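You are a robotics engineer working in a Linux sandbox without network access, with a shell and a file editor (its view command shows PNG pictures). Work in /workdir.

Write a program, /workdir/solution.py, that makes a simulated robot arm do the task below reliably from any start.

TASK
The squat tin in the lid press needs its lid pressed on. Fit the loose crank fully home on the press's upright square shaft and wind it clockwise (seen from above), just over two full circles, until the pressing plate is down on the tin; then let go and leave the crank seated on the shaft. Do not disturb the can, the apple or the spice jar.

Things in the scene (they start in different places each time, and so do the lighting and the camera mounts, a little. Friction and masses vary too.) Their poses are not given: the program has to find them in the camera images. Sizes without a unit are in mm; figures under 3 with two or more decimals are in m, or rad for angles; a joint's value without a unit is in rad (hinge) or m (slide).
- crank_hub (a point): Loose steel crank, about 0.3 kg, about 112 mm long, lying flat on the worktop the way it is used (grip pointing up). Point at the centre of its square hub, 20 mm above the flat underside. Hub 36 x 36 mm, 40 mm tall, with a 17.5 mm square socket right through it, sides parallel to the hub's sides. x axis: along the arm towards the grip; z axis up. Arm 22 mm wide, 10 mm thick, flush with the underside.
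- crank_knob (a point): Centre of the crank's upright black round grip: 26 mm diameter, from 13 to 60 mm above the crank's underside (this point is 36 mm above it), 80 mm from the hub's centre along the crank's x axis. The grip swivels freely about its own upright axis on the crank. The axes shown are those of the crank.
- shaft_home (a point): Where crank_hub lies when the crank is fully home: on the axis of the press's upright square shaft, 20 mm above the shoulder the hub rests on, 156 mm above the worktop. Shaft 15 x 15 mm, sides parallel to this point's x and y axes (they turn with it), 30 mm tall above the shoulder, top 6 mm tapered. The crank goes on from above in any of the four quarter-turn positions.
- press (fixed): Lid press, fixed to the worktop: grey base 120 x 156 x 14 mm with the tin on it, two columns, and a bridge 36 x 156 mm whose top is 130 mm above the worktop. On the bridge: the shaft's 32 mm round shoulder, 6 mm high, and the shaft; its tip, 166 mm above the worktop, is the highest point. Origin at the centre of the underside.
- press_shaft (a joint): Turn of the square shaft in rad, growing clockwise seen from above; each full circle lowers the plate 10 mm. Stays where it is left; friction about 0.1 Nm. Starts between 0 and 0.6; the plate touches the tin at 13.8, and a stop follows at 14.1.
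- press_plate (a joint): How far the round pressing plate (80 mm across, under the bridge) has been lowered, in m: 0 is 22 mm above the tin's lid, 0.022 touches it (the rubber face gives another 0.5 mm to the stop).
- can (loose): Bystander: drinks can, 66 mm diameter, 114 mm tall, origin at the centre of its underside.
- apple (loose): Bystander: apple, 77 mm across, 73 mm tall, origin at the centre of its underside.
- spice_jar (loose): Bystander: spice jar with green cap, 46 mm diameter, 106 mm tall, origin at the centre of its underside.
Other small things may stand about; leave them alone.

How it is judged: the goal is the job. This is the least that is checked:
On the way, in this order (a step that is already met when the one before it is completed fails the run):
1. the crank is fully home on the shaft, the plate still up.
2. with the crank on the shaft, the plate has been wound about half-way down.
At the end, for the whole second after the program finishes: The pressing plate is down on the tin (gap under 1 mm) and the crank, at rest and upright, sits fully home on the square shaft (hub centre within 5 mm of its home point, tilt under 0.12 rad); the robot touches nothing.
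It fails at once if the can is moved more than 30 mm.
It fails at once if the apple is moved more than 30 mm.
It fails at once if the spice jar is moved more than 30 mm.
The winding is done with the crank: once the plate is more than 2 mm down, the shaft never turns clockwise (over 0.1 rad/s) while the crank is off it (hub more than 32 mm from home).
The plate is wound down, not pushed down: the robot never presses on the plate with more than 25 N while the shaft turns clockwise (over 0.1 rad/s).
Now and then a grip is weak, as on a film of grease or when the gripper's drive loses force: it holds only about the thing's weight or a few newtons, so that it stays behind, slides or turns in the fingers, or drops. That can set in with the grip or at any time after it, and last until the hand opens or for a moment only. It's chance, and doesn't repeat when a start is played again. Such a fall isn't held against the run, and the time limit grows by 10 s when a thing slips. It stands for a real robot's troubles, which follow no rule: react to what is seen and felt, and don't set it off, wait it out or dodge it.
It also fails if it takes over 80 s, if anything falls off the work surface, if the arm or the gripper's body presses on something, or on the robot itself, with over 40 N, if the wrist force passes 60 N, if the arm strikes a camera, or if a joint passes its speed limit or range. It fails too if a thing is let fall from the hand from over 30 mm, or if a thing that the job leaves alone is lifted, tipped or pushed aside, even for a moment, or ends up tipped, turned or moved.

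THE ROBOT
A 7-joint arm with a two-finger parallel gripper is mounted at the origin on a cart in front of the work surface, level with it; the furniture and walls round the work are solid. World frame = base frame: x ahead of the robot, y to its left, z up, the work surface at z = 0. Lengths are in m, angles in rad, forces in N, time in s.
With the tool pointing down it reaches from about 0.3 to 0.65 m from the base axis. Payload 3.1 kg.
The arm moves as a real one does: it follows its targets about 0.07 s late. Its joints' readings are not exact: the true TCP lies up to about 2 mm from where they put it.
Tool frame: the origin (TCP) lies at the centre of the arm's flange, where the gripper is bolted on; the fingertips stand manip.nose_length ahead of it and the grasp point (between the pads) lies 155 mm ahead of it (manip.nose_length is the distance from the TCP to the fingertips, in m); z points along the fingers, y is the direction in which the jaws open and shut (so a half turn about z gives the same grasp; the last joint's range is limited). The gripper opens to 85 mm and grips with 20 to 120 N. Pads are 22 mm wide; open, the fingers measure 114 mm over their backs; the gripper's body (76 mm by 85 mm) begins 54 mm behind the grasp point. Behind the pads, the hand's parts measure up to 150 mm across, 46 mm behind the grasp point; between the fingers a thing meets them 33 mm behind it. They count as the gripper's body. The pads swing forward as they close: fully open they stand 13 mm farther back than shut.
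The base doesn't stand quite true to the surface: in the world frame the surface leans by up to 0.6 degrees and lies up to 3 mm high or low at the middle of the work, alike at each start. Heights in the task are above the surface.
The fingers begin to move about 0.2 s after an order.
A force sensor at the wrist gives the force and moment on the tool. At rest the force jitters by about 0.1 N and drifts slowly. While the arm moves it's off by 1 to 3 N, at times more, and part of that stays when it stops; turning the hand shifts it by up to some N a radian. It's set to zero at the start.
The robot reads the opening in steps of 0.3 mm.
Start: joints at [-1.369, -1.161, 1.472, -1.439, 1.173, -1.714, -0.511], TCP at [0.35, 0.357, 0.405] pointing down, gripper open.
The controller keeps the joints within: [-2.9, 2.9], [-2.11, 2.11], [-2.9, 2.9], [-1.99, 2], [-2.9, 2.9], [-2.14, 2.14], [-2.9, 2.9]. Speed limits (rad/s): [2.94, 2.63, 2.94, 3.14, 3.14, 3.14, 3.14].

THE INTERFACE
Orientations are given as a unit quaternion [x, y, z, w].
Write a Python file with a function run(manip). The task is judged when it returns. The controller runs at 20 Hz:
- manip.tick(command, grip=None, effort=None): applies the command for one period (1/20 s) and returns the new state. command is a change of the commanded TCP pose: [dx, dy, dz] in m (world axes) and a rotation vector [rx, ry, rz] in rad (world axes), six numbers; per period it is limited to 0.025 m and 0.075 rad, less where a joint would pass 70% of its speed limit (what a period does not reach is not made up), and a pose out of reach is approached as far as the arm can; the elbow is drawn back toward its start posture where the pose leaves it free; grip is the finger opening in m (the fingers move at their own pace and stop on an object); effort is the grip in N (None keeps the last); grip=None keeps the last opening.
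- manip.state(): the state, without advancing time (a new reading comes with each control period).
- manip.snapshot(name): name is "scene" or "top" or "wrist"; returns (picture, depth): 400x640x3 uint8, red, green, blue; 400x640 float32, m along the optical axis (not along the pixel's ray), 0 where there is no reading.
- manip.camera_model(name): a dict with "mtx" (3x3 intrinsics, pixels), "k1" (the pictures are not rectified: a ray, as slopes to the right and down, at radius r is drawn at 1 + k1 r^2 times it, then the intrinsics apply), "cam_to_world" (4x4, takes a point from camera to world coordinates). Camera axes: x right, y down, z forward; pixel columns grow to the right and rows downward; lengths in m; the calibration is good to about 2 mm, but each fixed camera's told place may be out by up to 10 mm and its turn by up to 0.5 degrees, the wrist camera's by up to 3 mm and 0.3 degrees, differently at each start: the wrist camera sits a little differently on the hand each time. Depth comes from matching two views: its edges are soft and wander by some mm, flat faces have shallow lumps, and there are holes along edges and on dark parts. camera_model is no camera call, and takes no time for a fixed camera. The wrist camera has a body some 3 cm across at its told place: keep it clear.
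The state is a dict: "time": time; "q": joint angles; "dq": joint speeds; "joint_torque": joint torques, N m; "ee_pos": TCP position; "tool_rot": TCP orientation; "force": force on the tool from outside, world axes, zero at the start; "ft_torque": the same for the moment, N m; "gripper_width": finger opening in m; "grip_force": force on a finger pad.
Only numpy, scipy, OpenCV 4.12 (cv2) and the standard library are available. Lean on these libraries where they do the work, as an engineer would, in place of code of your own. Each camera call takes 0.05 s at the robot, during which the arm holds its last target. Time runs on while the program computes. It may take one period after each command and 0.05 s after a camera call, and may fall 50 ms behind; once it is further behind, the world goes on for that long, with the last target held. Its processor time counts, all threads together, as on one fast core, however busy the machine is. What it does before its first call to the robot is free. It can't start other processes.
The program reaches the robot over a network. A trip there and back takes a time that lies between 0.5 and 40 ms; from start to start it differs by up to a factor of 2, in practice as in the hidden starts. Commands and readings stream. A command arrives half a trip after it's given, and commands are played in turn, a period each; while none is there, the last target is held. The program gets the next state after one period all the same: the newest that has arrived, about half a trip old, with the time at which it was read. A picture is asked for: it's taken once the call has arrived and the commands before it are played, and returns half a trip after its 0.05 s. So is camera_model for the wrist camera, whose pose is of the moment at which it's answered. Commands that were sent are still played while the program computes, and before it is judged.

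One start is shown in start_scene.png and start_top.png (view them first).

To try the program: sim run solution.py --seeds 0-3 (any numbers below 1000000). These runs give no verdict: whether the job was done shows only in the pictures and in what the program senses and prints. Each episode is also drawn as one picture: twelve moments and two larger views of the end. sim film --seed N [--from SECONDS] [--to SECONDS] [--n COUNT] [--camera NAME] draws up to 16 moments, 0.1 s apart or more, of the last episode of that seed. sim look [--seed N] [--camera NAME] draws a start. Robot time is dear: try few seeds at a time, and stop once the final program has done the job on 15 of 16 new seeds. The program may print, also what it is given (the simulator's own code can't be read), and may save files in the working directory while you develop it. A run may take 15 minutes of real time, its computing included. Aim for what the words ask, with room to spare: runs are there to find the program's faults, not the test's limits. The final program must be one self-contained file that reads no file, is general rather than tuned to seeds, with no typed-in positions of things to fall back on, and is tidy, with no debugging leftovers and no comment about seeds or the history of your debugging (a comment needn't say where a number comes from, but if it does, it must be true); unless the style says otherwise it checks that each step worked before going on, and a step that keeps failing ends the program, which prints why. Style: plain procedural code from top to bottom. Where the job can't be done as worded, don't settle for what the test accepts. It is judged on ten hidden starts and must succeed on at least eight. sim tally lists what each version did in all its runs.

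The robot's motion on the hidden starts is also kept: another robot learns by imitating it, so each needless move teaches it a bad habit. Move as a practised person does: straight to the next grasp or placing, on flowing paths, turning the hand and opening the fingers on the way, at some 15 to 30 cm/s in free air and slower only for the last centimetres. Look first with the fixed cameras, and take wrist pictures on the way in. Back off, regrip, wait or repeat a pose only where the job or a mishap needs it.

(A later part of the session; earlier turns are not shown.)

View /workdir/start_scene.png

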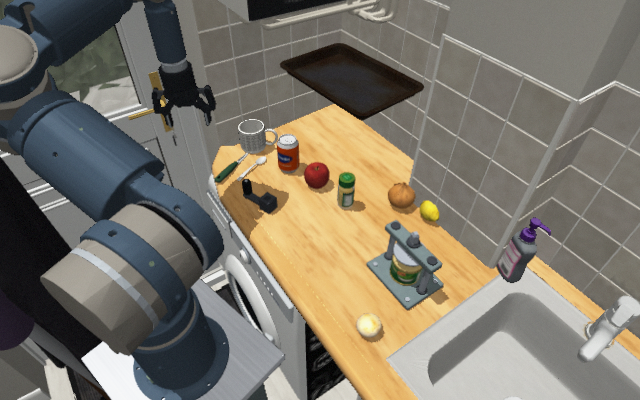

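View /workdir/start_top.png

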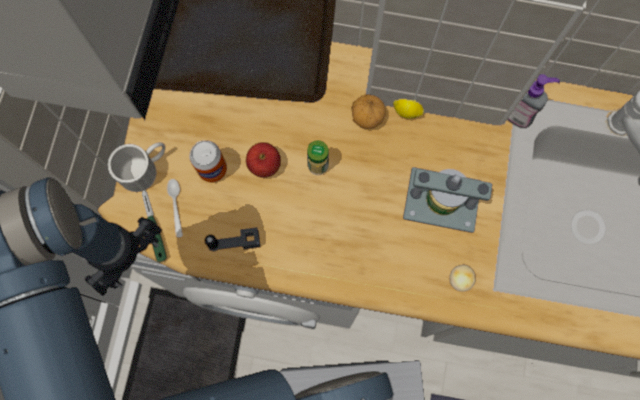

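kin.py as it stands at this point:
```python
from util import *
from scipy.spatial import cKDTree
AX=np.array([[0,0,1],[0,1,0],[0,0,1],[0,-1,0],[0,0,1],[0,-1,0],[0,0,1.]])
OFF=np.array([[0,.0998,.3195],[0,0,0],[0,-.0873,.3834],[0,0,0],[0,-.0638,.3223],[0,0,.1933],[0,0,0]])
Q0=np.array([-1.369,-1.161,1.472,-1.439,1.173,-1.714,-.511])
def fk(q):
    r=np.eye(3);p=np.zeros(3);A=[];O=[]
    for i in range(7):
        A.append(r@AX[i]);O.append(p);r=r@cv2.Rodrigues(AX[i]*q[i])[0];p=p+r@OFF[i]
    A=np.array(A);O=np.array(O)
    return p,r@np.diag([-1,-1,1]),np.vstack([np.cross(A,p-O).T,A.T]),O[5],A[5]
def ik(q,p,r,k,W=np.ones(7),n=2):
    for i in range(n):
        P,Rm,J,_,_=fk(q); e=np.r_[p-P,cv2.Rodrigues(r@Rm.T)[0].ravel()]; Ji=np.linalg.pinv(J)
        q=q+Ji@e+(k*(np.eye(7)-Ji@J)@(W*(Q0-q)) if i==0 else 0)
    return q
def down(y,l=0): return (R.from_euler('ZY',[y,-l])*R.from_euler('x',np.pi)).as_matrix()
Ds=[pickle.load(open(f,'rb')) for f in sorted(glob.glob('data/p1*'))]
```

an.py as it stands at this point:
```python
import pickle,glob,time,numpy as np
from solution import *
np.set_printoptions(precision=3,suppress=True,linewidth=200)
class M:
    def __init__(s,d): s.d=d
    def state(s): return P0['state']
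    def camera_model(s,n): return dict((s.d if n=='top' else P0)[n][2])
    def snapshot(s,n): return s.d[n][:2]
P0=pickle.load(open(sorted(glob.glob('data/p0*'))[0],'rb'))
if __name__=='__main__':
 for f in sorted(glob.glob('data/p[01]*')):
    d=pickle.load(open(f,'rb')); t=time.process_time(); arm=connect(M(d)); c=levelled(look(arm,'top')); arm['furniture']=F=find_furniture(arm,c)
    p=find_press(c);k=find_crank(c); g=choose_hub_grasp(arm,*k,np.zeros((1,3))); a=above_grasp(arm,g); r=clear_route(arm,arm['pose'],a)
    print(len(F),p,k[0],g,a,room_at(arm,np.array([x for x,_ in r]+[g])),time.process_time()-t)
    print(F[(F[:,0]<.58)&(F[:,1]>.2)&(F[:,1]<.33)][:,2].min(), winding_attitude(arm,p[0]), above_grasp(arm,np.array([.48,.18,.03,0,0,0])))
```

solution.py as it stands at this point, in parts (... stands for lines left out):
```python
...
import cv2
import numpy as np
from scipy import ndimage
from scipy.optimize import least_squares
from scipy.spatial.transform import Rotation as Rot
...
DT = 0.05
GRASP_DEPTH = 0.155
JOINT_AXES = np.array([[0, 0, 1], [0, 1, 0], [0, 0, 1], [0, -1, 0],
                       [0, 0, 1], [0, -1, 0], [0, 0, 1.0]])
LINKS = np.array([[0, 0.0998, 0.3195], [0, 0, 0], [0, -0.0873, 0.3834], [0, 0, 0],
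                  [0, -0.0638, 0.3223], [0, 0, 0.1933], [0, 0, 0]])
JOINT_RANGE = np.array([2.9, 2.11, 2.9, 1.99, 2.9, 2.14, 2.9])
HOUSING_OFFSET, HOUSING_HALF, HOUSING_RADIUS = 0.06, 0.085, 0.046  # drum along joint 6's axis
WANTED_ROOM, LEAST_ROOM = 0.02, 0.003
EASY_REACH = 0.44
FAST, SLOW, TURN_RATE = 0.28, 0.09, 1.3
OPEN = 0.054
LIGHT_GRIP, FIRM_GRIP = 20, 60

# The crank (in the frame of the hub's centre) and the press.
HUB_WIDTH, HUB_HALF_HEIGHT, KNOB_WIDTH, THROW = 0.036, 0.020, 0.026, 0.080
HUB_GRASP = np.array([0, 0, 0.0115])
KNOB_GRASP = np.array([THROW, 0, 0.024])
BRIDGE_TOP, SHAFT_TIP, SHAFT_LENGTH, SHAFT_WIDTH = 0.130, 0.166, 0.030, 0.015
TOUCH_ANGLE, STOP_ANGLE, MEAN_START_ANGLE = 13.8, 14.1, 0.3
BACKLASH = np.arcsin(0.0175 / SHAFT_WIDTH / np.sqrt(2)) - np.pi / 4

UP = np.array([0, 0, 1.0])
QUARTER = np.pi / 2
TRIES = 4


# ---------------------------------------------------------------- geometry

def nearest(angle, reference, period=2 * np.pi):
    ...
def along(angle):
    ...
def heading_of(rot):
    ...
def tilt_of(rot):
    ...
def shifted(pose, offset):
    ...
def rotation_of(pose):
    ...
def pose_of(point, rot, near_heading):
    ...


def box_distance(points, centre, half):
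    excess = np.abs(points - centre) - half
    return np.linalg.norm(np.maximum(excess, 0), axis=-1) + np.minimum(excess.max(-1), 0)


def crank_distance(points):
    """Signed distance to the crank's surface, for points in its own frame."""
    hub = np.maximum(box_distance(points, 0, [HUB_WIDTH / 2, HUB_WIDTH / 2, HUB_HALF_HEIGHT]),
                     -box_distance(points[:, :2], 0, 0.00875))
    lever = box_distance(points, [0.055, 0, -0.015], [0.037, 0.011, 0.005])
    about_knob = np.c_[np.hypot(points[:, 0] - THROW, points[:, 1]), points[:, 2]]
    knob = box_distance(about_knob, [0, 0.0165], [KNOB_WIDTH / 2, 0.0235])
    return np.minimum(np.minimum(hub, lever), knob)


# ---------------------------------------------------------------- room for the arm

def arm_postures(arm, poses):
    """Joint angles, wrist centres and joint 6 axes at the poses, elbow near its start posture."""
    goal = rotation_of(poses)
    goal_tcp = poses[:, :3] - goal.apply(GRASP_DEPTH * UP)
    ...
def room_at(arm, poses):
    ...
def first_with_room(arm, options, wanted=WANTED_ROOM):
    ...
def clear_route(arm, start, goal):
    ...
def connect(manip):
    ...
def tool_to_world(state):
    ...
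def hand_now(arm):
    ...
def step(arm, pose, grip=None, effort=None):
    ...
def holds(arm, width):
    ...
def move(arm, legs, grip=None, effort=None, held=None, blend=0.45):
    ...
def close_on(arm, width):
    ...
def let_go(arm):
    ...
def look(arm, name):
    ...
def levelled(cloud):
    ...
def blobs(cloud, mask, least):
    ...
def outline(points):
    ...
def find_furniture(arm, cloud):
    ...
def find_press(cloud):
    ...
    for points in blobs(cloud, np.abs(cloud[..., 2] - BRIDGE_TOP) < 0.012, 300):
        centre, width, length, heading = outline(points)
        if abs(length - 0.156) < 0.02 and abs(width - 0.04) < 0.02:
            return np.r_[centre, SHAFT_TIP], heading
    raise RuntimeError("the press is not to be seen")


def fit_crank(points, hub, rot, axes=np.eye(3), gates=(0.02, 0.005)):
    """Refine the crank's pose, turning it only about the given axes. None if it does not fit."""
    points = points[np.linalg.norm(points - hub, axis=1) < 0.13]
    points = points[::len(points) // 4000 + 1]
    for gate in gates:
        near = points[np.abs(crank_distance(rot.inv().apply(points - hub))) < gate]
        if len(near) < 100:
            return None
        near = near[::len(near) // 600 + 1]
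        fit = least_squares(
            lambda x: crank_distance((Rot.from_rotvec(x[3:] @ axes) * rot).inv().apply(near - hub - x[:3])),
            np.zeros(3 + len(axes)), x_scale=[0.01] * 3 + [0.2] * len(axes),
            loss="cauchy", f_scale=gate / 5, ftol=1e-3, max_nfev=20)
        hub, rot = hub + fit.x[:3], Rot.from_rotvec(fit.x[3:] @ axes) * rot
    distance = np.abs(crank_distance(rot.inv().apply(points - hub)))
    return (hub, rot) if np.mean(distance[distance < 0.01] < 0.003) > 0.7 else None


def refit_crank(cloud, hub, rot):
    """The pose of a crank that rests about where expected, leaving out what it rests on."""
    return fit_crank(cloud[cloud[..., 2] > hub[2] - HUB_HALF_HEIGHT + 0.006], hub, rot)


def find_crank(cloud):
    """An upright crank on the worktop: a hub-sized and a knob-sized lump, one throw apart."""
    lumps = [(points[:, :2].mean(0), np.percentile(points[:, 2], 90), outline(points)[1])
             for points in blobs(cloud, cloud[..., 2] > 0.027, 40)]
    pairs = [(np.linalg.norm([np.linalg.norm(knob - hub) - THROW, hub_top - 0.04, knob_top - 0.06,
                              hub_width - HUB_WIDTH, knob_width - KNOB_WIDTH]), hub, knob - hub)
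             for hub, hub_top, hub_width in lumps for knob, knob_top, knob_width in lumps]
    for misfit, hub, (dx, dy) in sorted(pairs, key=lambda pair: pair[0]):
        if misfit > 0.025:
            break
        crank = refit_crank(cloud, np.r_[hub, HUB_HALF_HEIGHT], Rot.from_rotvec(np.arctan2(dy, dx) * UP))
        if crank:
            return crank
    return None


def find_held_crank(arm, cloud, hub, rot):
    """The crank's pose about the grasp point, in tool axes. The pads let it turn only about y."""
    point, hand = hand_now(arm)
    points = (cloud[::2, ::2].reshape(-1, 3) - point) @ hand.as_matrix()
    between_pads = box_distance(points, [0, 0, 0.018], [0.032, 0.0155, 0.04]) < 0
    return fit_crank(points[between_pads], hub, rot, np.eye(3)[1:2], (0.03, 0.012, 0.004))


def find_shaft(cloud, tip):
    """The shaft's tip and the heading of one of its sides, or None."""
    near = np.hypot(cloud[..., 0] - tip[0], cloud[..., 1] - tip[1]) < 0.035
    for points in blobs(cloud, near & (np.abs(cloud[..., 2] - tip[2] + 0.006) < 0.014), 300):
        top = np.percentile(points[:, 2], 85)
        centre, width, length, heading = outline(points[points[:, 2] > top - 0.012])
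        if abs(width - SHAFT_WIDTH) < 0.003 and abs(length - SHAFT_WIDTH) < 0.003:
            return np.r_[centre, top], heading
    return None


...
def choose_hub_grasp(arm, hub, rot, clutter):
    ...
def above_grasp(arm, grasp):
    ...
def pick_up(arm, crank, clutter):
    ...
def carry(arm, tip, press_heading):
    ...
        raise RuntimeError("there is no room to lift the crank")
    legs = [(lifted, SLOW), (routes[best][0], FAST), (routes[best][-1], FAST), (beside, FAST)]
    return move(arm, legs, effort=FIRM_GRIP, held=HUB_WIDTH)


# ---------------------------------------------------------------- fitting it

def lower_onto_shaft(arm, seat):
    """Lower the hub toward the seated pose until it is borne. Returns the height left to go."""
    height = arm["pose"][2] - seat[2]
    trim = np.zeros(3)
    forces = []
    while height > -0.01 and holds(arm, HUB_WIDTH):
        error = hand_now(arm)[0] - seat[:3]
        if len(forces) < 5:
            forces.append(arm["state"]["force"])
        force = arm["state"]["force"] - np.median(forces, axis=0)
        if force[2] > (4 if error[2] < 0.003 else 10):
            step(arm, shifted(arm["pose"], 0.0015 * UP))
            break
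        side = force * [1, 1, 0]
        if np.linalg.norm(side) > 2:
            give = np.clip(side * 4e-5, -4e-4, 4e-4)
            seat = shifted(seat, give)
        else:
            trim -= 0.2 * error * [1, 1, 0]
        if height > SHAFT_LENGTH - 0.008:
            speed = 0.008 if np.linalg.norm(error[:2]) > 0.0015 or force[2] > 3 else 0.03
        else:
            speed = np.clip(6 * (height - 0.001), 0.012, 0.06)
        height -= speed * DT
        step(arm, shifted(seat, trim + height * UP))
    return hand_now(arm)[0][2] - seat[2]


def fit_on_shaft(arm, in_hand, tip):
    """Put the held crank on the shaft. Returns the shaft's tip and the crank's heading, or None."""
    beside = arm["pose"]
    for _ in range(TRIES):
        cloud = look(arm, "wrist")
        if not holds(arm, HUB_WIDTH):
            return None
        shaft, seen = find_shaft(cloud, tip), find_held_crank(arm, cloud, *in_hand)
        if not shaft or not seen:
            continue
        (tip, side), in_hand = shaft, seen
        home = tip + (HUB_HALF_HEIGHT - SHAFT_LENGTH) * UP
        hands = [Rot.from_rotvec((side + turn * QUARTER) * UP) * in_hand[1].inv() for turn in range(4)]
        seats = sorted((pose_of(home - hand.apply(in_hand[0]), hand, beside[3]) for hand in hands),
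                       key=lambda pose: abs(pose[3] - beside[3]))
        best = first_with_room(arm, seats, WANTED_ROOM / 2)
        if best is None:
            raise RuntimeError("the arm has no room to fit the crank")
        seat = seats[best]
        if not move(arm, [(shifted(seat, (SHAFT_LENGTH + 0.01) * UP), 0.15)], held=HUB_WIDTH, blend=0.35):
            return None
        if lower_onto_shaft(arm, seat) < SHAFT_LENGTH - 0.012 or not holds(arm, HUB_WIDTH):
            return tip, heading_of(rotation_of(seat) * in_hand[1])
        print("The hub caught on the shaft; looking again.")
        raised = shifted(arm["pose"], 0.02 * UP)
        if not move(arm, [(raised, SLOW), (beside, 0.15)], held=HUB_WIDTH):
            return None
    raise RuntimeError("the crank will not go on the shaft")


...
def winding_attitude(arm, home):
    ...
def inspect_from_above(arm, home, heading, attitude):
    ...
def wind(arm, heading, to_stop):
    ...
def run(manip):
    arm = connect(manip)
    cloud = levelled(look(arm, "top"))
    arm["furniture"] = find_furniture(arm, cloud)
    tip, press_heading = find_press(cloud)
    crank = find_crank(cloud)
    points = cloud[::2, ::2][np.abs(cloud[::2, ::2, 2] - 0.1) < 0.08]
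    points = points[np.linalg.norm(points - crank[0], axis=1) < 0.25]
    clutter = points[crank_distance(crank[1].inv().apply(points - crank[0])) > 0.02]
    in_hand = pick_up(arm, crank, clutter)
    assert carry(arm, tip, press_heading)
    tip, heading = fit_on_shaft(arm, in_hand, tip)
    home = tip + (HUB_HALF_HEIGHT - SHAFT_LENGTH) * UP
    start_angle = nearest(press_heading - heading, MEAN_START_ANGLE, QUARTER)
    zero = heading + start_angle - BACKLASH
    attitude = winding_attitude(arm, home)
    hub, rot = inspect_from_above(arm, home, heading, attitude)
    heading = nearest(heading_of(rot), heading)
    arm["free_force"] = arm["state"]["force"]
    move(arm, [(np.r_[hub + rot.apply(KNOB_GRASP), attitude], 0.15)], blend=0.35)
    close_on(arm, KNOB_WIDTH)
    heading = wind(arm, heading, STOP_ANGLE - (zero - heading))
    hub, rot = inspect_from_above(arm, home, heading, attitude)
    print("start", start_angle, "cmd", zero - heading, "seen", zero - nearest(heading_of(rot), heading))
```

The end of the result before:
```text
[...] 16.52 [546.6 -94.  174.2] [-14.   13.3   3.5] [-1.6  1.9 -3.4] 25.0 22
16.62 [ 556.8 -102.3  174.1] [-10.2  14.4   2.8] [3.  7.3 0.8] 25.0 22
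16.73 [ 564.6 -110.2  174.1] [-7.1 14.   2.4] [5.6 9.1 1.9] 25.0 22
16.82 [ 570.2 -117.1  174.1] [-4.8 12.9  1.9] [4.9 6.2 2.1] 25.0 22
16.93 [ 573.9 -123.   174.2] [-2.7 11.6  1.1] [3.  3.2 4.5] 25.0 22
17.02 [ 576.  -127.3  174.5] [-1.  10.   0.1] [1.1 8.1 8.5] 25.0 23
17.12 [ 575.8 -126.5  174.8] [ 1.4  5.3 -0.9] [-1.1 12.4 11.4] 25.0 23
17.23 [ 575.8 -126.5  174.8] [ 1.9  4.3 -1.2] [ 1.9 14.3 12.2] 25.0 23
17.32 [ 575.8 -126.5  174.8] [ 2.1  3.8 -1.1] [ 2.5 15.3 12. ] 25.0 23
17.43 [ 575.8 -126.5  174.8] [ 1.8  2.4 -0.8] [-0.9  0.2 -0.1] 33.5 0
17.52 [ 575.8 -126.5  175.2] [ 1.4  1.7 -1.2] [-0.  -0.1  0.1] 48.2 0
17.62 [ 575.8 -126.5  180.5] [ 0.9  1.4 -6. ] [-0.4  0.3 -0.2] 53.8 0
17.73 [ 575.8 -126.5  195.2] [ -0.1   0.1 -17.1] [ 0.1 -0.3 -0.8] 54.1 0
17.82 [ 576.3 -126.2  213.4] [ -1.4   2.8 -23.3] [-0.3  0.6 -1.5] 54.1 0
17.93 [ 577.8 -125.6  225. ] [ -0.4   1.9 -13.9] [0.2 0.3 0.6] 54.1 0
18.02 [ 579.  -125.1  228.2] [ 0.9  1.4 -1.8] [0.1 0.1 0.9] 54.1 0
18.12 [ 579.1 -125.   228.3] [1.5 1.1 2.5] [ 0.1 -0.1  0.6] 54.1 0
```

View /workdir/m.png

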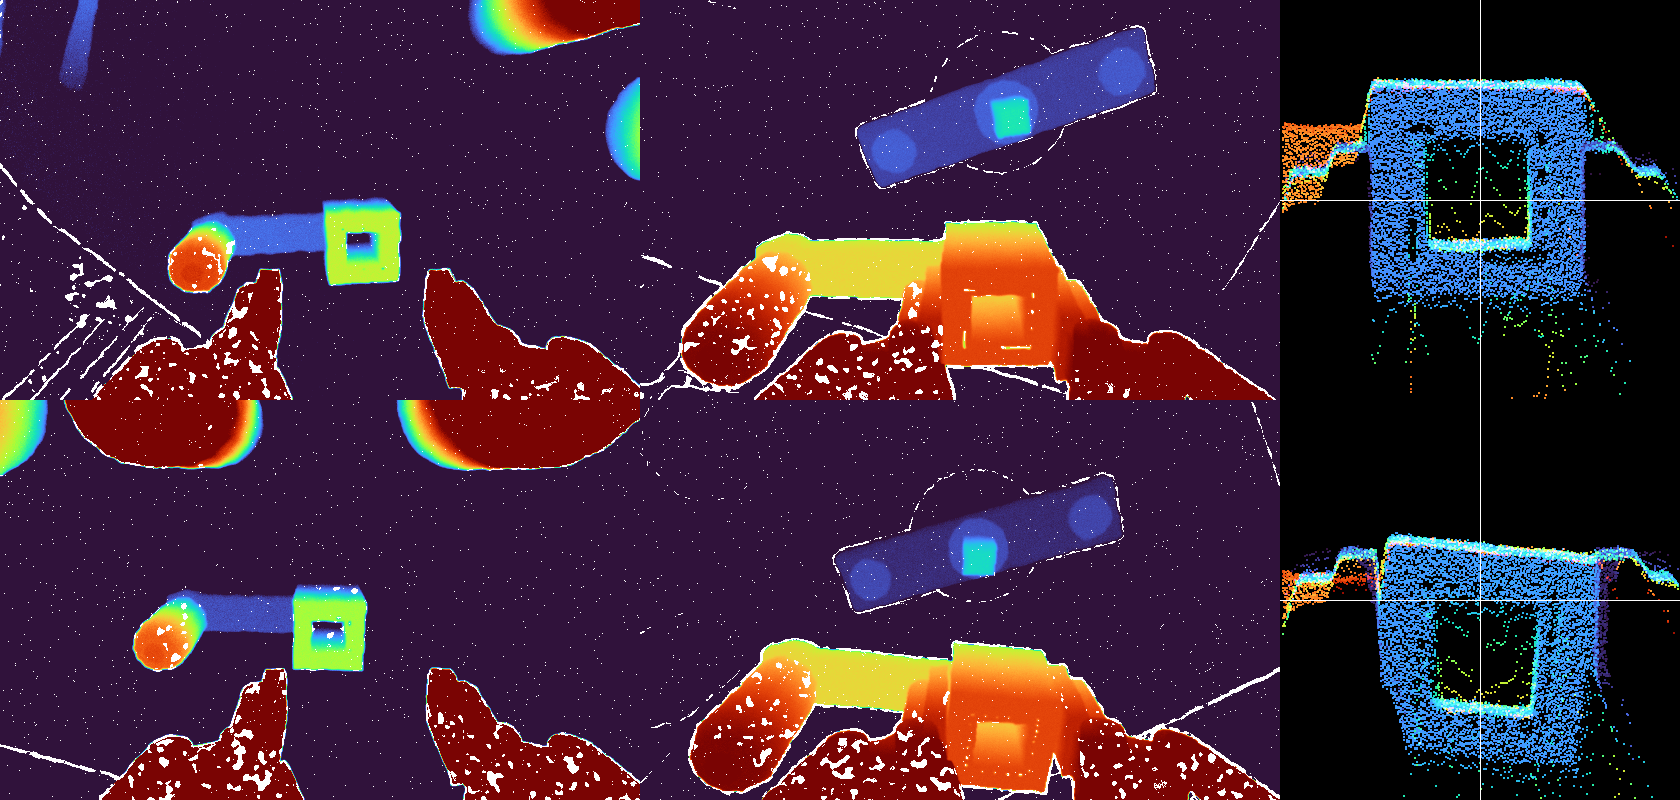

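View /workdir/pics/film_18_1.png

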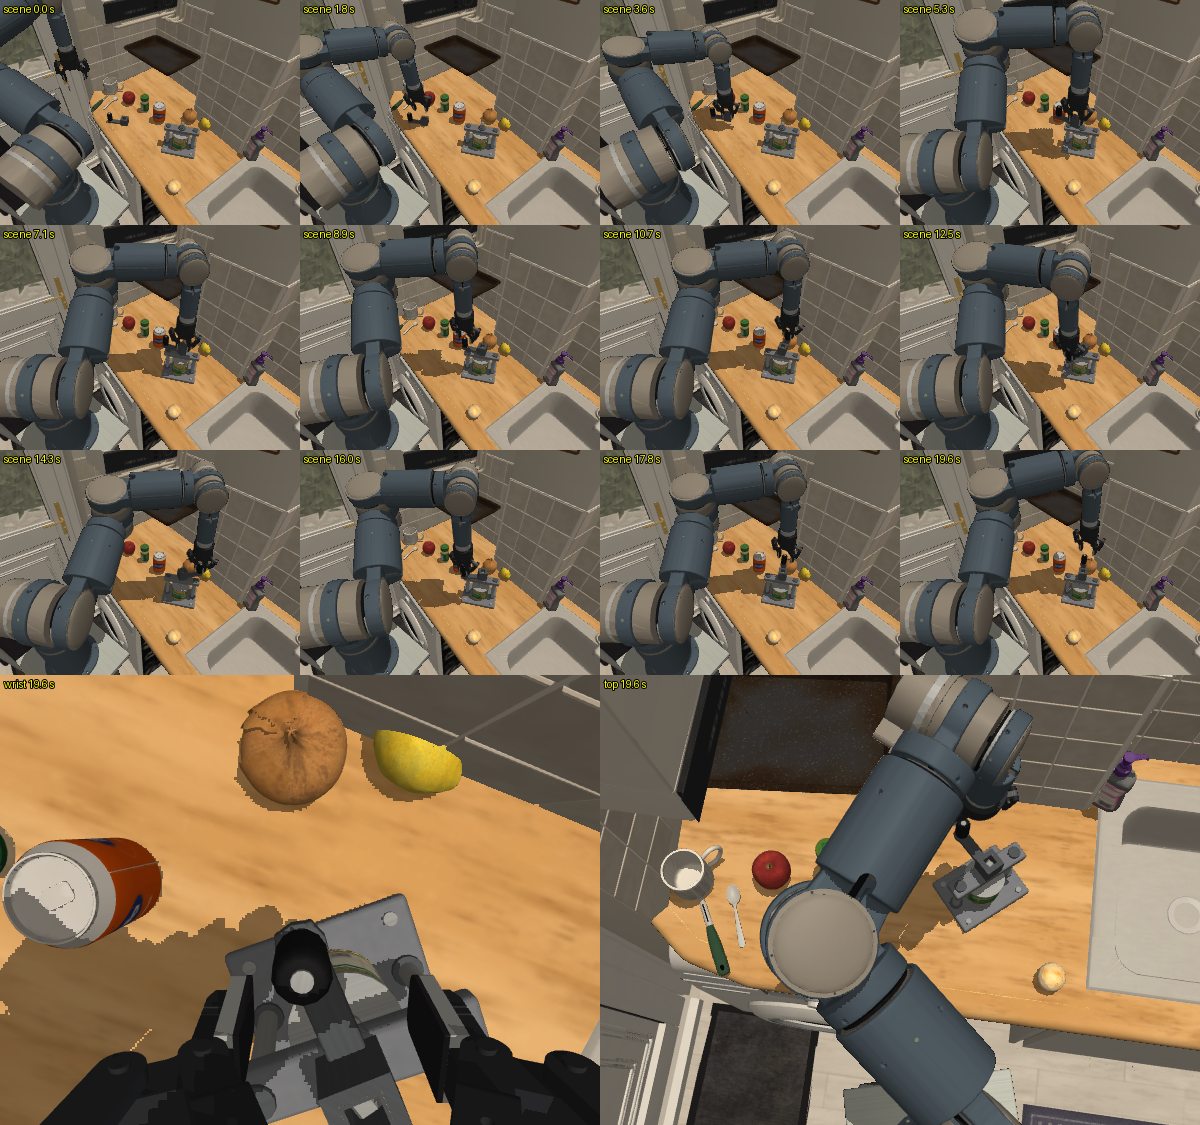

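```bash
cd /workdir; cat > an3.py <<'E'
from kin import *
import solution as S
runs=[]
for d in Ds: runs.append([(t[:3],down(t[3]),s) for t,s in d['log']])
for f in glob.glob('data/r_*'):
    runs.append([(p[:3]-.155*(r:=S.rotation_of(p).as_matrix())[:,2],r,s) for p,s in pickle.load(open(f,'rb'))['log']])
import itertools
pre=[]
for run in runs:
    rows=[];pp,pr,tp=run[0][0],run[0][1],run[0][2]['time']
    for p,r,s in run:
        P,Rm,J,_,_=fk(s['q']); e=np.r_[P-p,cv2.Rodrigues(Rm@r.T)[0].ravel()]; v=np.r_[p-pp,cv2.Rodrigues(r@pr.T)[0].ravel()]
        G=np.eye(6); z=.165*Rm[:,2]; G[:3,3:]=np.cross(np.eye(3),z).T; G[3:]*=.15
        rows.append((G@e,G@v,G@J,np.linalg.pinv(J)@v*20,s['dq'],np.linalg.norm(s['force'])<5 and s['q'][3]>-1.95,s['time']-tp)); pp,pr,tp=p,r,s['time']
    pre.append(rows)
for src,v0,a,dec in itertools.product((3,4),(.01,.05),(.3,.6,1),(0,.03,.1)):
    A=[];B=[]
    for rows in pre:
        f=np.zeros(7);g=np.zeros(7);h=[np.zeros(6)]*5
        for row in rows:
            e,v,J=row[:3]; h=[v]+h[:4]
            if src==4: f=f+a*(np.tanh(row[src]/v0)-f)
            g=g+dec*(f-g)
            if row[5] and row[6]<.07: A.append(np.c_[np.array(h).T,J*(f-g),J*row[4]]);B.append(e)
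            if src==3: f=f+a*(np.tanh(row[src]/v0)-f)
    A=np.vstack(A);B=np.concatenate(B); x=np.linalg.lstsq(A,B,rcond=None)[0]; x0=np.linalg.lstsq(A[:,:5],B,rcond=None)[0]
    print(src,v0,a,dec,'%.2f %.2f'%(np.std(A[:,:5]@x0-B)*1e3,np.std(A@x-B)*1e3),(x[5:]*1e3).round(1))
print(x0)
for row in pre[-1][:140:2]: print((row[0]*1e3).round(1))if np.abs(row[1]).max()<1e-5 else 0
E
python3 an3.py
```

```text
3 0.01 0.3 0 1.52 1.21 [-4.1 -6.2 -1.6 -2.6 -2.6 -2.6 -2.8  2.4 -6.4  4.   2.6  4.1 12.1  7.7]
3 0.01 0.3 0.03 1.52 1.26 [ -3.1  -4.   -3.4  -3.1  -1.3  -3.1  -2.   -0.9 -19.6  12.5   4.1   0.4  14.8   7.4]
3 0.01 0.3 0.1 1.52 1.26 [ -3.1  -5.5  -5.8  -4.3  -1.2  -4.   -2.3  -6.  -26.7   8.7  -0.   -4.    8.5   1.8]
3 0.01 0.6 0 1.52 1.23 [ -3.4  -5.6  -2.1  -2.3  -1.7  -2.4  -2.   -5.8 -15.2  -1.1  -5.2  -6.2   4.4  -1. ]
3 0.01 0.6 0.03 1.52 1.28 [ -2.4  -3.4  -3.4  -2.5  -0.8  -2.5  -1.3  -6.3 -25.4   8.   -1.5  -5.4   8.3   1.6]
3 0.01 0.6 0.1 1.52 1.31 [ -2.2  -4.   -4.6  -2.8  -0.4  -2.6  -1.3  -8.  -30.1   4.1  -3.   -6.1   4.4  -0.2]
3 0.01 1 0 1.52 1.25 [ -3.   -4.9  -2.1  -1.8  -1.2  -2.   -1.6  -6.2 -17.5  -0.5  -6.   -7.3   3.8  -1.3]
3 0.01 1 0.03 1.52 1.31 [ -2.   -2.9  -3.1  -1.8  -0.4  -2.   -1.   -5.3 -25.5   8.1  -1.3  -4.6   8.2   2.6]
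3 0.01 1 0.1 1.52 1.34 [ -1.5  -3.   -3.8  -1.7   0.2  -1.7  -0.8  -4.1 -27.6   6.2   0.1  -2.4   7.3   3.8]
3 0.05 0.3 0 1.52 1.18 [-6.2 -9.9 -2.5 -3.5 -5.5 -3.2 -4.5  1.3  1.6  1.4 -0.3  8.   8.8  6. ]
3 0.05 0.3 0.03 1.52 1.26 [ -4.4  -5.1  -4.8  -3.5  -2.3  -3.1  -2.5  -0.7 -18.6  15.4   3.3   0.6  13.2   7.3]
3 0.05 0.3 0.1 1.52 1.27 [ -4.8  -6.3  -7.8  -4.8  -1.5  -4.1  -2.7  -4.4 -25.8  12.8   0.7  -3.9   9.1   3.1]
3 0.05 0.6 0 1.52 1.19 [ -5.5  -9.2  -3.2  -3.   -3.8  -2.5  -3.4 -10.6 -10.1  -5.9 -12.8  -8.9  -4.6  -6.8]
3 0.05 0.6 0.03 1.52 1.27 [ -3.8  -4.3  -5.   -2.9  -1.2  -2.4  -1.7  -7.4 -26.2  10.2  -3.7  -8.    4.8   0. ]
3 0.05 0.6 0.1 1.52 1.31 [ -3.8  -4.6  -6.1  -3.4  -0.3  -2.7  -1.6  -8.2 -31.2   5.7  -4.   -8.4   3.3  -1.1]
3 0.05 1 0 1.52 1.22 [ -5.   -8.1  -3.2  -2.5  -2.9  -1.9  -2.8 -12.9 -16.1  -7.  -15.3 -13.7  -8.1  -9.3]
3 0.05 1 0.03 1.52 1.30 [ -3.3  -3.6  -4.6  -2.3  -0.6  -1.9  -1.4  -7.7 -28.    8.7  -4.6  -9.    3.4  -0.4]
3 0.05 1 0.1 1.52 1.33 [ -3.   -3.3  -5.   -2.3   0.4  -1.8  -1.   -5.9 -30.2   6.   -2.2  -6.1   4.8   1.4]
4 0.01 0.3 0 1.52 1.25 [-4.7 -4.  -3.  -3.3 -3.7 -2.4 -3.2 27.8  5.  31.9 27.7 29.9 35.9 32.6]
4 0.01 0.3 0.03 1.52 1.25 [-3.9 -4.  -4.1 -3.6 -3.3 -3.6 -2.5 19.9  0.1 32.8 24.7 25.2 35.8 27.9]
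4 0.01 0.3 0.1 1.52 1.20 [-4.5 -7.4 -6.9 -5.2 -3.7 -5.7 -3.3 17.7  0.3 33.  23.6 22.2 34.7 25.5]
4 0.01 0.6 0 1.52 1.20 [-4.3 -5.2 -3.4 -3.1 -3.5 -2.7 -2.9 23.8  9.5 30.2 23.8 27.3 33.3 28.6]
4 0.01 0.6 0.03 1.52 1.21 [-3.5 -5.  -4.3 -3.3 -3.  -3.6 -2.1 15.2  1.2 29.6 20.2 21.1 31.8 23.2]
4 0.01 0.6 0.1 1.52 1.19 [-4.  -7.5 -5.7 -4.2 -3.1 -4.9 -2.5  9.9 -5.1 23.4 15.1 14.3 25.6 17.6]
4 0.01 1 0 1.52 1.19 [-3.9 -5.3 -3.3 -2.5 -3.  -2.6 -2.6 17.5  5.9 24.5 17.  21.1 27.5 22.4]
4 0.01 1 0.03 1.52 1.21 [-3.2 -5.  -3.9 -2.7 -2.6 -3.3 -1.9  9.6 -3.1 23.3 13.8 15.2 25.6 17.6]
4 0.01 1 0.1 1.52 1.21 [ -3.5  -7.   -4.8  -3.3  -2.5  -4.1  -2.1   3.4 -12.   15.2   7.8   7.3  17.9  11.2]
4 0.05 0.3 0 1.52 1.23 [-6.5 -7.  -3.1 -4.4 -6.2 -3.  -4.4 29.4 14.6 29.4 28.5 36.4 35.2 33.7]
4 0.05 0.3 0.03 1.52 1.27 [-4.8 -5.3 -4.5 -4.1 -4.4 -3.9 -2.7 18.8  1.4 31.5 23.7 25.5 34.3 26.6]
4 0.05 0.3 0.1 1.52 1.24 [-5.5 -7.9 -8.2 -5.8 -4.3 -5.9 -3.4 18.  -0.2 34.8 23.9 22.3 34.8 25.7]
4 0.05 0.6 0 1.52 1.17 [-6.2 -9.1 -4.  -3.7 -5.8 -3.1 -3.7 28.1 26.4 31.2 25.7 36.1 33.9 31.3]
4 0.05 0.6 0.03 1.52 1.23 [-4.5 -6.4 -5.2 -3.8 -3.8 -3.8 -2.2 16.7  5.3 32.8 21.3 23.3 32.7 24.2]
4 0.05 0.6 0.1 1.52 1.23 [-5.2 -8.  -7.  -4.7 -3.4 -5.  -2.6 14.2 -1.8 29.2 19.  17.6 29.3 21.5]
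4 0.05 1 0 1.52 1.15 [-5.9 -9.6 -4.2 -3.1 -5.2 -2.9 -3.4 22.1 24.5 26.9 18.6 29.2 27.4 25.3]
4 0.05 1 0.03 1.52 1.22 [-4.3 -6.7 -5.2 -3.3 -3.4 -3.5 -2.  12.3  2.7 28.4 16.  18.2 27.4 19.8]
4 0.05 1 0.1 1.52 1.23 [-4.9 -7.8 -6.2 -4.1 -2.9 -4.2 -2.2  8.7 -7.  22.  12.6 11.5 22.5 15.9]
[-1.0743 -0.7625 -0.4953 -0.3635  0.4662]
[0.  0.2 0.1 0.  0.  0.1]
[-1.   0.3  3.3  0.7 -0.4  0.1]
[ 0.3 -1.9 -0.2 -0.2  0.1 -0.4]
[ 0.5 -1.5 -0.3  0.  -0.1 -0.4]
[ 0.6 -0.7 -0.4  0.2 -0.1 -0.2]
[ 0.6  0.2 -0.6  0.3 -0.2  0. ]
[-1.5 -2.1  4.3 -0.1 -1.2 -0.5]
```

```bash
cd /workdir; cat > probe2.py <<'E'
import pickle
def run(manip):
    d={'top':manip.snapshot('top')+(manip.camera_model('top'),)}
    key='%04d'%(int(abs(d['top'][2]['cam_to_world'][0,3])*1e7)%10000); print(key)
    pickle.dump(d,open('data/t_%s.pkl'%key,'wb'))
E
sim run probe2.py --seeds 7,9,10,11,13,15,17,20,22,28,29,31,32,35,42,46,51,54 | awk '/^seed [0-9]+:/{s=$2} /^    [0-9]+$/{sub(":","",s); print s,$1}' > keys.txt
python3 - <<'E'
s=open('solution.py').read()
def sub(a,b,new):
    global s
    i=s.index(a); j=s.index(b,i) if b else len(s); s=s[:i]+new+s[j:]
sub("def fit_crank","def find_crank",'''def fit_crank(points, hub, rot):
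    """The crank's hub position and rotation, sought near a guess. None if it does not fit."""
    points = points[np.linalg.norm(points - hub, axis=1) < 0.13]
    points = points[::len(points) // 4000 + 1]

    def points_near(gate, count):
        near = points[np.abs(crank_distance(rot.inv().apply(points - hub))) < gate]
        return near[::len(near) // count + 1]

    def misfit(change, near):
        return crank_distance((Rot.from_rotvec(change[3:]) * rot).inv().apply(near - hub - change[:3]))

    shifts = 0.005 * np.mgrid[-4:5, -4:5, -2:3].reshape(3, -1).T
    trials = (points_near(0.025, 120) - hub - shifts[:, None]) @ rot.as_matrix()
    hub = hub + shifts[np.minimum(np.abs(crank_distance(trials)), 0.008).sum(1).argmin()]
    for gate in (0.015, 0.005):
        near = points_near(gate, 600)
        if len(near) < 100:
            return None
        change = least_squares(misfit, np.zeros(6), args=(near,), x_scale=[0.01] * 3 + [0.2] * 3,
                               loss="cauchy", f_scale=gate / 4, ftol=1e-3, max_nfev=20).x
        hub, rot = hub + change[:3], Rot.from_rotvec(change[3:]) * rot
    return (hub, rot) if np.mean(np.abs(misfit(np.zeros(6), points_near(0.01, 600))) < 0.003) > 0.7 else None


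def refit_crank(cloud, hub, rot):
    """The pose of a crank that rests about where expected, leaving out its support and the hand."""
    return fit_crank(cloud[np.abs(cloud[..., 2] - hub[2] - 0.018) < 0.032], hub, rot)


''')
sub("def crank_distance","# ----",'''def crank_distance(points):
    """Signed distance to the crank's surface, for points in its own frame."""
    hub = np.maximum(box_distance(points, 0, [HUB_WIDTH / 2, HUB_WIDTH / 2, HUB_HALF_HEIGHT]),
                     -box_distance(points[..., :2], 0, SOCKET_WIDTH / 2))
    lever = box_distance(points, [0.055, 0, -0.015], [0.037, 0.011, 0.005])
    about_knob = np.stack([np.hypot(points[..., 0] - THROW, points[..., 1]), points[..., 2]], -1)
    knob = box_distance(about_knob, [0, 0.0165], [KNOB_WIDTH / 2, 0.0235])
    return np.minimum(np.minimum(hub, lever), knob)


''')
s=s.replace("HUB_WIDTH, HUB_HALF_HEIGHT, KNOB_WIDTH, THROW = 0.036, 0.020, 0.026, 0.080","HUB_WIDTH, HUB_HALF_HEIGHT, SOCKET_WIDTH = 0.036, 0.020, 0.0175\nKNOB_WIDTH, THROW = 0.026, 0.080").replace("np.arcsin(0.0175 /","np.arcsin(SOCKET_WIDTH /")
s=s.replace("blobs(cloud, cloud[..., 2] > 0.027, 40)","blobs(cloud, np.abs(cloud[..., 2] - 0.051) < 0.024, 40)")
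sub("def find_held_crank","def find_shaft",'''def find_held_crank(arm, cloud, hub, rot):
    """The crank's pose about the grasp point, in tool axes, or None."""
    point, hand = hand_now(arm)
    points = (cloud[::3, ::3].reshape(-1, 3) - point) @ hand.as_matrix()
    points = points[box_distance(points, [0, 0, 0.011], [0.034, 0.1, 0.043]) < 0]
    fingers = (np.abs(np.abs(points[:, 1]) - 0.04) < 0.024) & (points[:, 2] < 0.02)
    return fit_crank(points[~fingers], hub, rot)


''')
sub("def lower_onto_shaft","def fit_on_shaft",'''def lower_onto_shaft(arm, seat):
    """Lower the hub to the seated pose, giving way to side loads. Returns the height left to go."""
    height, trim = arm["pose"][2] - seat[2], np.zeros(3)
    hanging, blocked = [], 0
    while height > -0.006 and blocked < 12 and holds(arm, HUB_WIDTH):
        error = hand_now(arm)[0] - seat[:3]
        if len(hanging) < 5:
            hanging.append(arm["state"]["force"])
        force = arm["state"]["force"] - np.median(hanging, axis=0)
        if error[2] < (0.003 if force[2] > 4 else 0.001):
            break
        blocked += force[2] > 4
        if np.linalg.norm(force[:2]) > 2:
            seat = shifted(seat, np.clip(4e-5 * force * LEVEL, -4e-4, 4e-4))
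        else:
            trim -= 0.15 * error * LEVEL
        height -= DT * np.clip(8 * height, 0.01, 0.03) * np.clip(1 - force[2] / 6, -2, 1)
        step(arm, shifted(seat, trim + height * UP), effort=LIGHT_GRIP)
    return hand_now(arm)[0][2] - seat[2]


''')
s=s.replace("UP = np.array([0, 0, 1.0])","UP, LEVEL = np.array([0, 0, 1.0]), np.array([1.0, 1, 0])").replace("(SHAFT_LENGTH + 0.01) * UP","(SHAFT_LENGTH + 0.013) * UP")
sub("def wind(","def run",'''def wind(arm, home, heading, stop, free_force):
    """Lead the knob clockwise round the shaft, giving way to side loads, until the stop is felt.

    The stop is expected at the crank heading `stop`. Returns the heading reached.
    """
    centre = np.r_[home + KNOB_GRASP * UP, arm["pose"][3:]]
    droop = (arm["pose"] - centre)[:3] - THROW * along(heading)
    rate, reached = 0, heading
    while reached > stop - 0.08 and holds(arm, KNOB_WIDTH):
        x, y, _ = hand_now(arm)[0] - centre[:3]
        reached = nearest(np.arctan2(y, x), heading)
        force = arm["state"]["force"] - free_force
        drag = force @ along(reached + QUARTER)
        if drag > (9 if reached - stop < 0.15 else 28):
            break
        side = force - drag * along(reached + QUARTER)
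        centre = shifted(centre, [2e-5, 2e-5, 1e-5] * (side - np.clip(side, -2, 2)))
        rate = min(rate + 4 * DT, WIND_RATE, np.sqrt(0.2 ** 2 + 4 * max(heading - stop - 0.1, 0)))
        heading -= rate * DT
        droop *= 0.75
        step(arm, shifted(centre, THROW * along(heading) + droop))
    step(arm, shifted(arm["pose"], 0.003 * along(heading + QUARTER)))
    return reached


''')
s=s.replace("FAST, SLOW, TURN_RATE = 0.28, 0.09, 1.3","FAST, SLOW, TURN_RATE, WIND_RATE = 0.28, 0.09, 1.3, 1.9")
s=s.replace('arm["free_force"] = arm','free_force = arm').replace("wind(arm, heading, STOP_ANGLE - (zero - heading))","wind(arm, home, heading, zero - STOP_ANGLE, free_force)")
open('solution.py','w').write(s)
E
cat > an4.py <<'E'
from an import *
import solution as S
for l in open('keys.txt'):
    sd,k=l.split(); d=pickle.load(open('data/t_%s.pkl'%k,'rb')); arm=connect(M(d)); c=levelled(look(arm,'top')); arm['furniture']=F=find_furniture(arm,c)
    p=find_press(c);k=find_crank(c); print(sd,p[0][:2],round(nearest(p[1],0,np.pi),2),k[0][:2],round(heading_of(k[1]),2),end=' ')
    points = c[::2, ::2][np.abs(c[::2, ::2, 2] - 0.1) < 0.08]; cl=points[crank_distance(k[1].inv().apply(points - k[0])) > 0.02]
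    try:
        g=choose_hub_grasp(arm,*k,cl); a=above_grasp(arm,g); r=clear_route(arm,arm['pose'],a); print(round(g[3]-heading_of(k[1]),2),a[5],room_at(arm,np.array([g,a])),room_at(arm,np.array([x for x,_ in r])).min().round(3),end=' ')
        arm['pose'][3]; h=p[0]-[0,0,.01]; w=winding_attitude(arm,h); print(w,room_at(arm,np.array([np.r_[h+THROW*along(t)+KNOB_GRASP*UP,w] for t in np.arange(0,6.3,.2)])).min().round(3))
    except RuntimeError as e: print(e)
d=pickle.load(open('data/r_0272.pkl','rb')); t=time.process_time()
h,r=refit_crank(d['looks'][1][1],np.array([.4803,.0805,.017]),Rot.from_rotvec(1.6*UP)); print(h,heading_of(r),time.process_time()-t)
for n,c,s in d['looks'][2:]:
    h,r=find_held_crank({'state':s},c,HUB_GRASP,Rot.from_rotvec([np.pi,0,0])*Rot.from_rotvec(QUARTER*UP)); print(h*1e3,heading_of(r),tilt_of(r))
E
python3 an4.py
```

```text
7 [ 0.516 -0.163] -0.29 [0.476 0.033] 2.49 -1.57 0.0 [0.033 0.042] 0.024 [ 0.094  0.019 -0.199] 0.014
9 [ 0.748 -0.573] -0.21 [0.489 0.161] 1.26 -1.57 -0.24 [0.046 0.021] 0.021 the arm has no room to wind the crank
10 [ 0.531 -0.245] -0.3 [0.428 0.137] 1.89 -1.57 -0.02 [0.026 0.023] 0.021 [-0.432 -0.105 -0.227] 0.036
11 [ 0.478 -0.211] -0.46 [0.464 0.04 ] 2.71 -1.57 0.0 [0.035 0.048] 0.025 [-0.816 -0.073 -0.069] 0.026
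13 [ 0.748 -0.572] -0.17 [0.485 0.129] 2.65 -1.57 -0.08 [0.039 0.02 ] 0.014 the arm has no room to wind the crank
15 [ 0.741 -0.567] -0.13 [0.427 0.142] 1.92 -1.57 -0.02 [0.027 0.022] 0.021 the arm has no room to wind the crank
17 [ 0.515 -0.245] -0.13 [0.436 0.099] 2.39 -1.57 0.0 [0.023 0.036] 0.02 [-0.443 -0.086 -0.181] 0.027
20 [ 0.493 -0.224] 0.09 [0.422 0.036] 2.35 the crank lies where the arm cannot take it
22 [ 0.496 -0.251] 0.17 [0.475 0.154] 1.24 -1.57 -0.24 [0.048 0.015] 0.015 [-0.869 -0.153 -0.129] 0.032
28 [ 0.524 -0.153] -0.44 [0.438 0.176] 2.06 -1.57 -0.12 [0.05  0.022] 0.022 [ 0.115  0.023 -0.199] 0.018
29 [ 0.482 -0.207] -0.24 [0.415 0.092] 1.24 -4.71 0.0 [0.004 0.024] 0.022 [-0.005 -0.    -0.05 ] 0.031
Traceback (most recent call last):
  File "/workdir/an4.py", line 5, in <module>
    p=find_press(c);k=find_crank(c); print(sd,p[0][:2],round(nearest(p[1],0,np.pi),2),k[0][:2],round(heading_of(k[1]),2),end=' ')
                                                                                      ~^^^
TypeError: 'NoneType' object is not subscriptable
```

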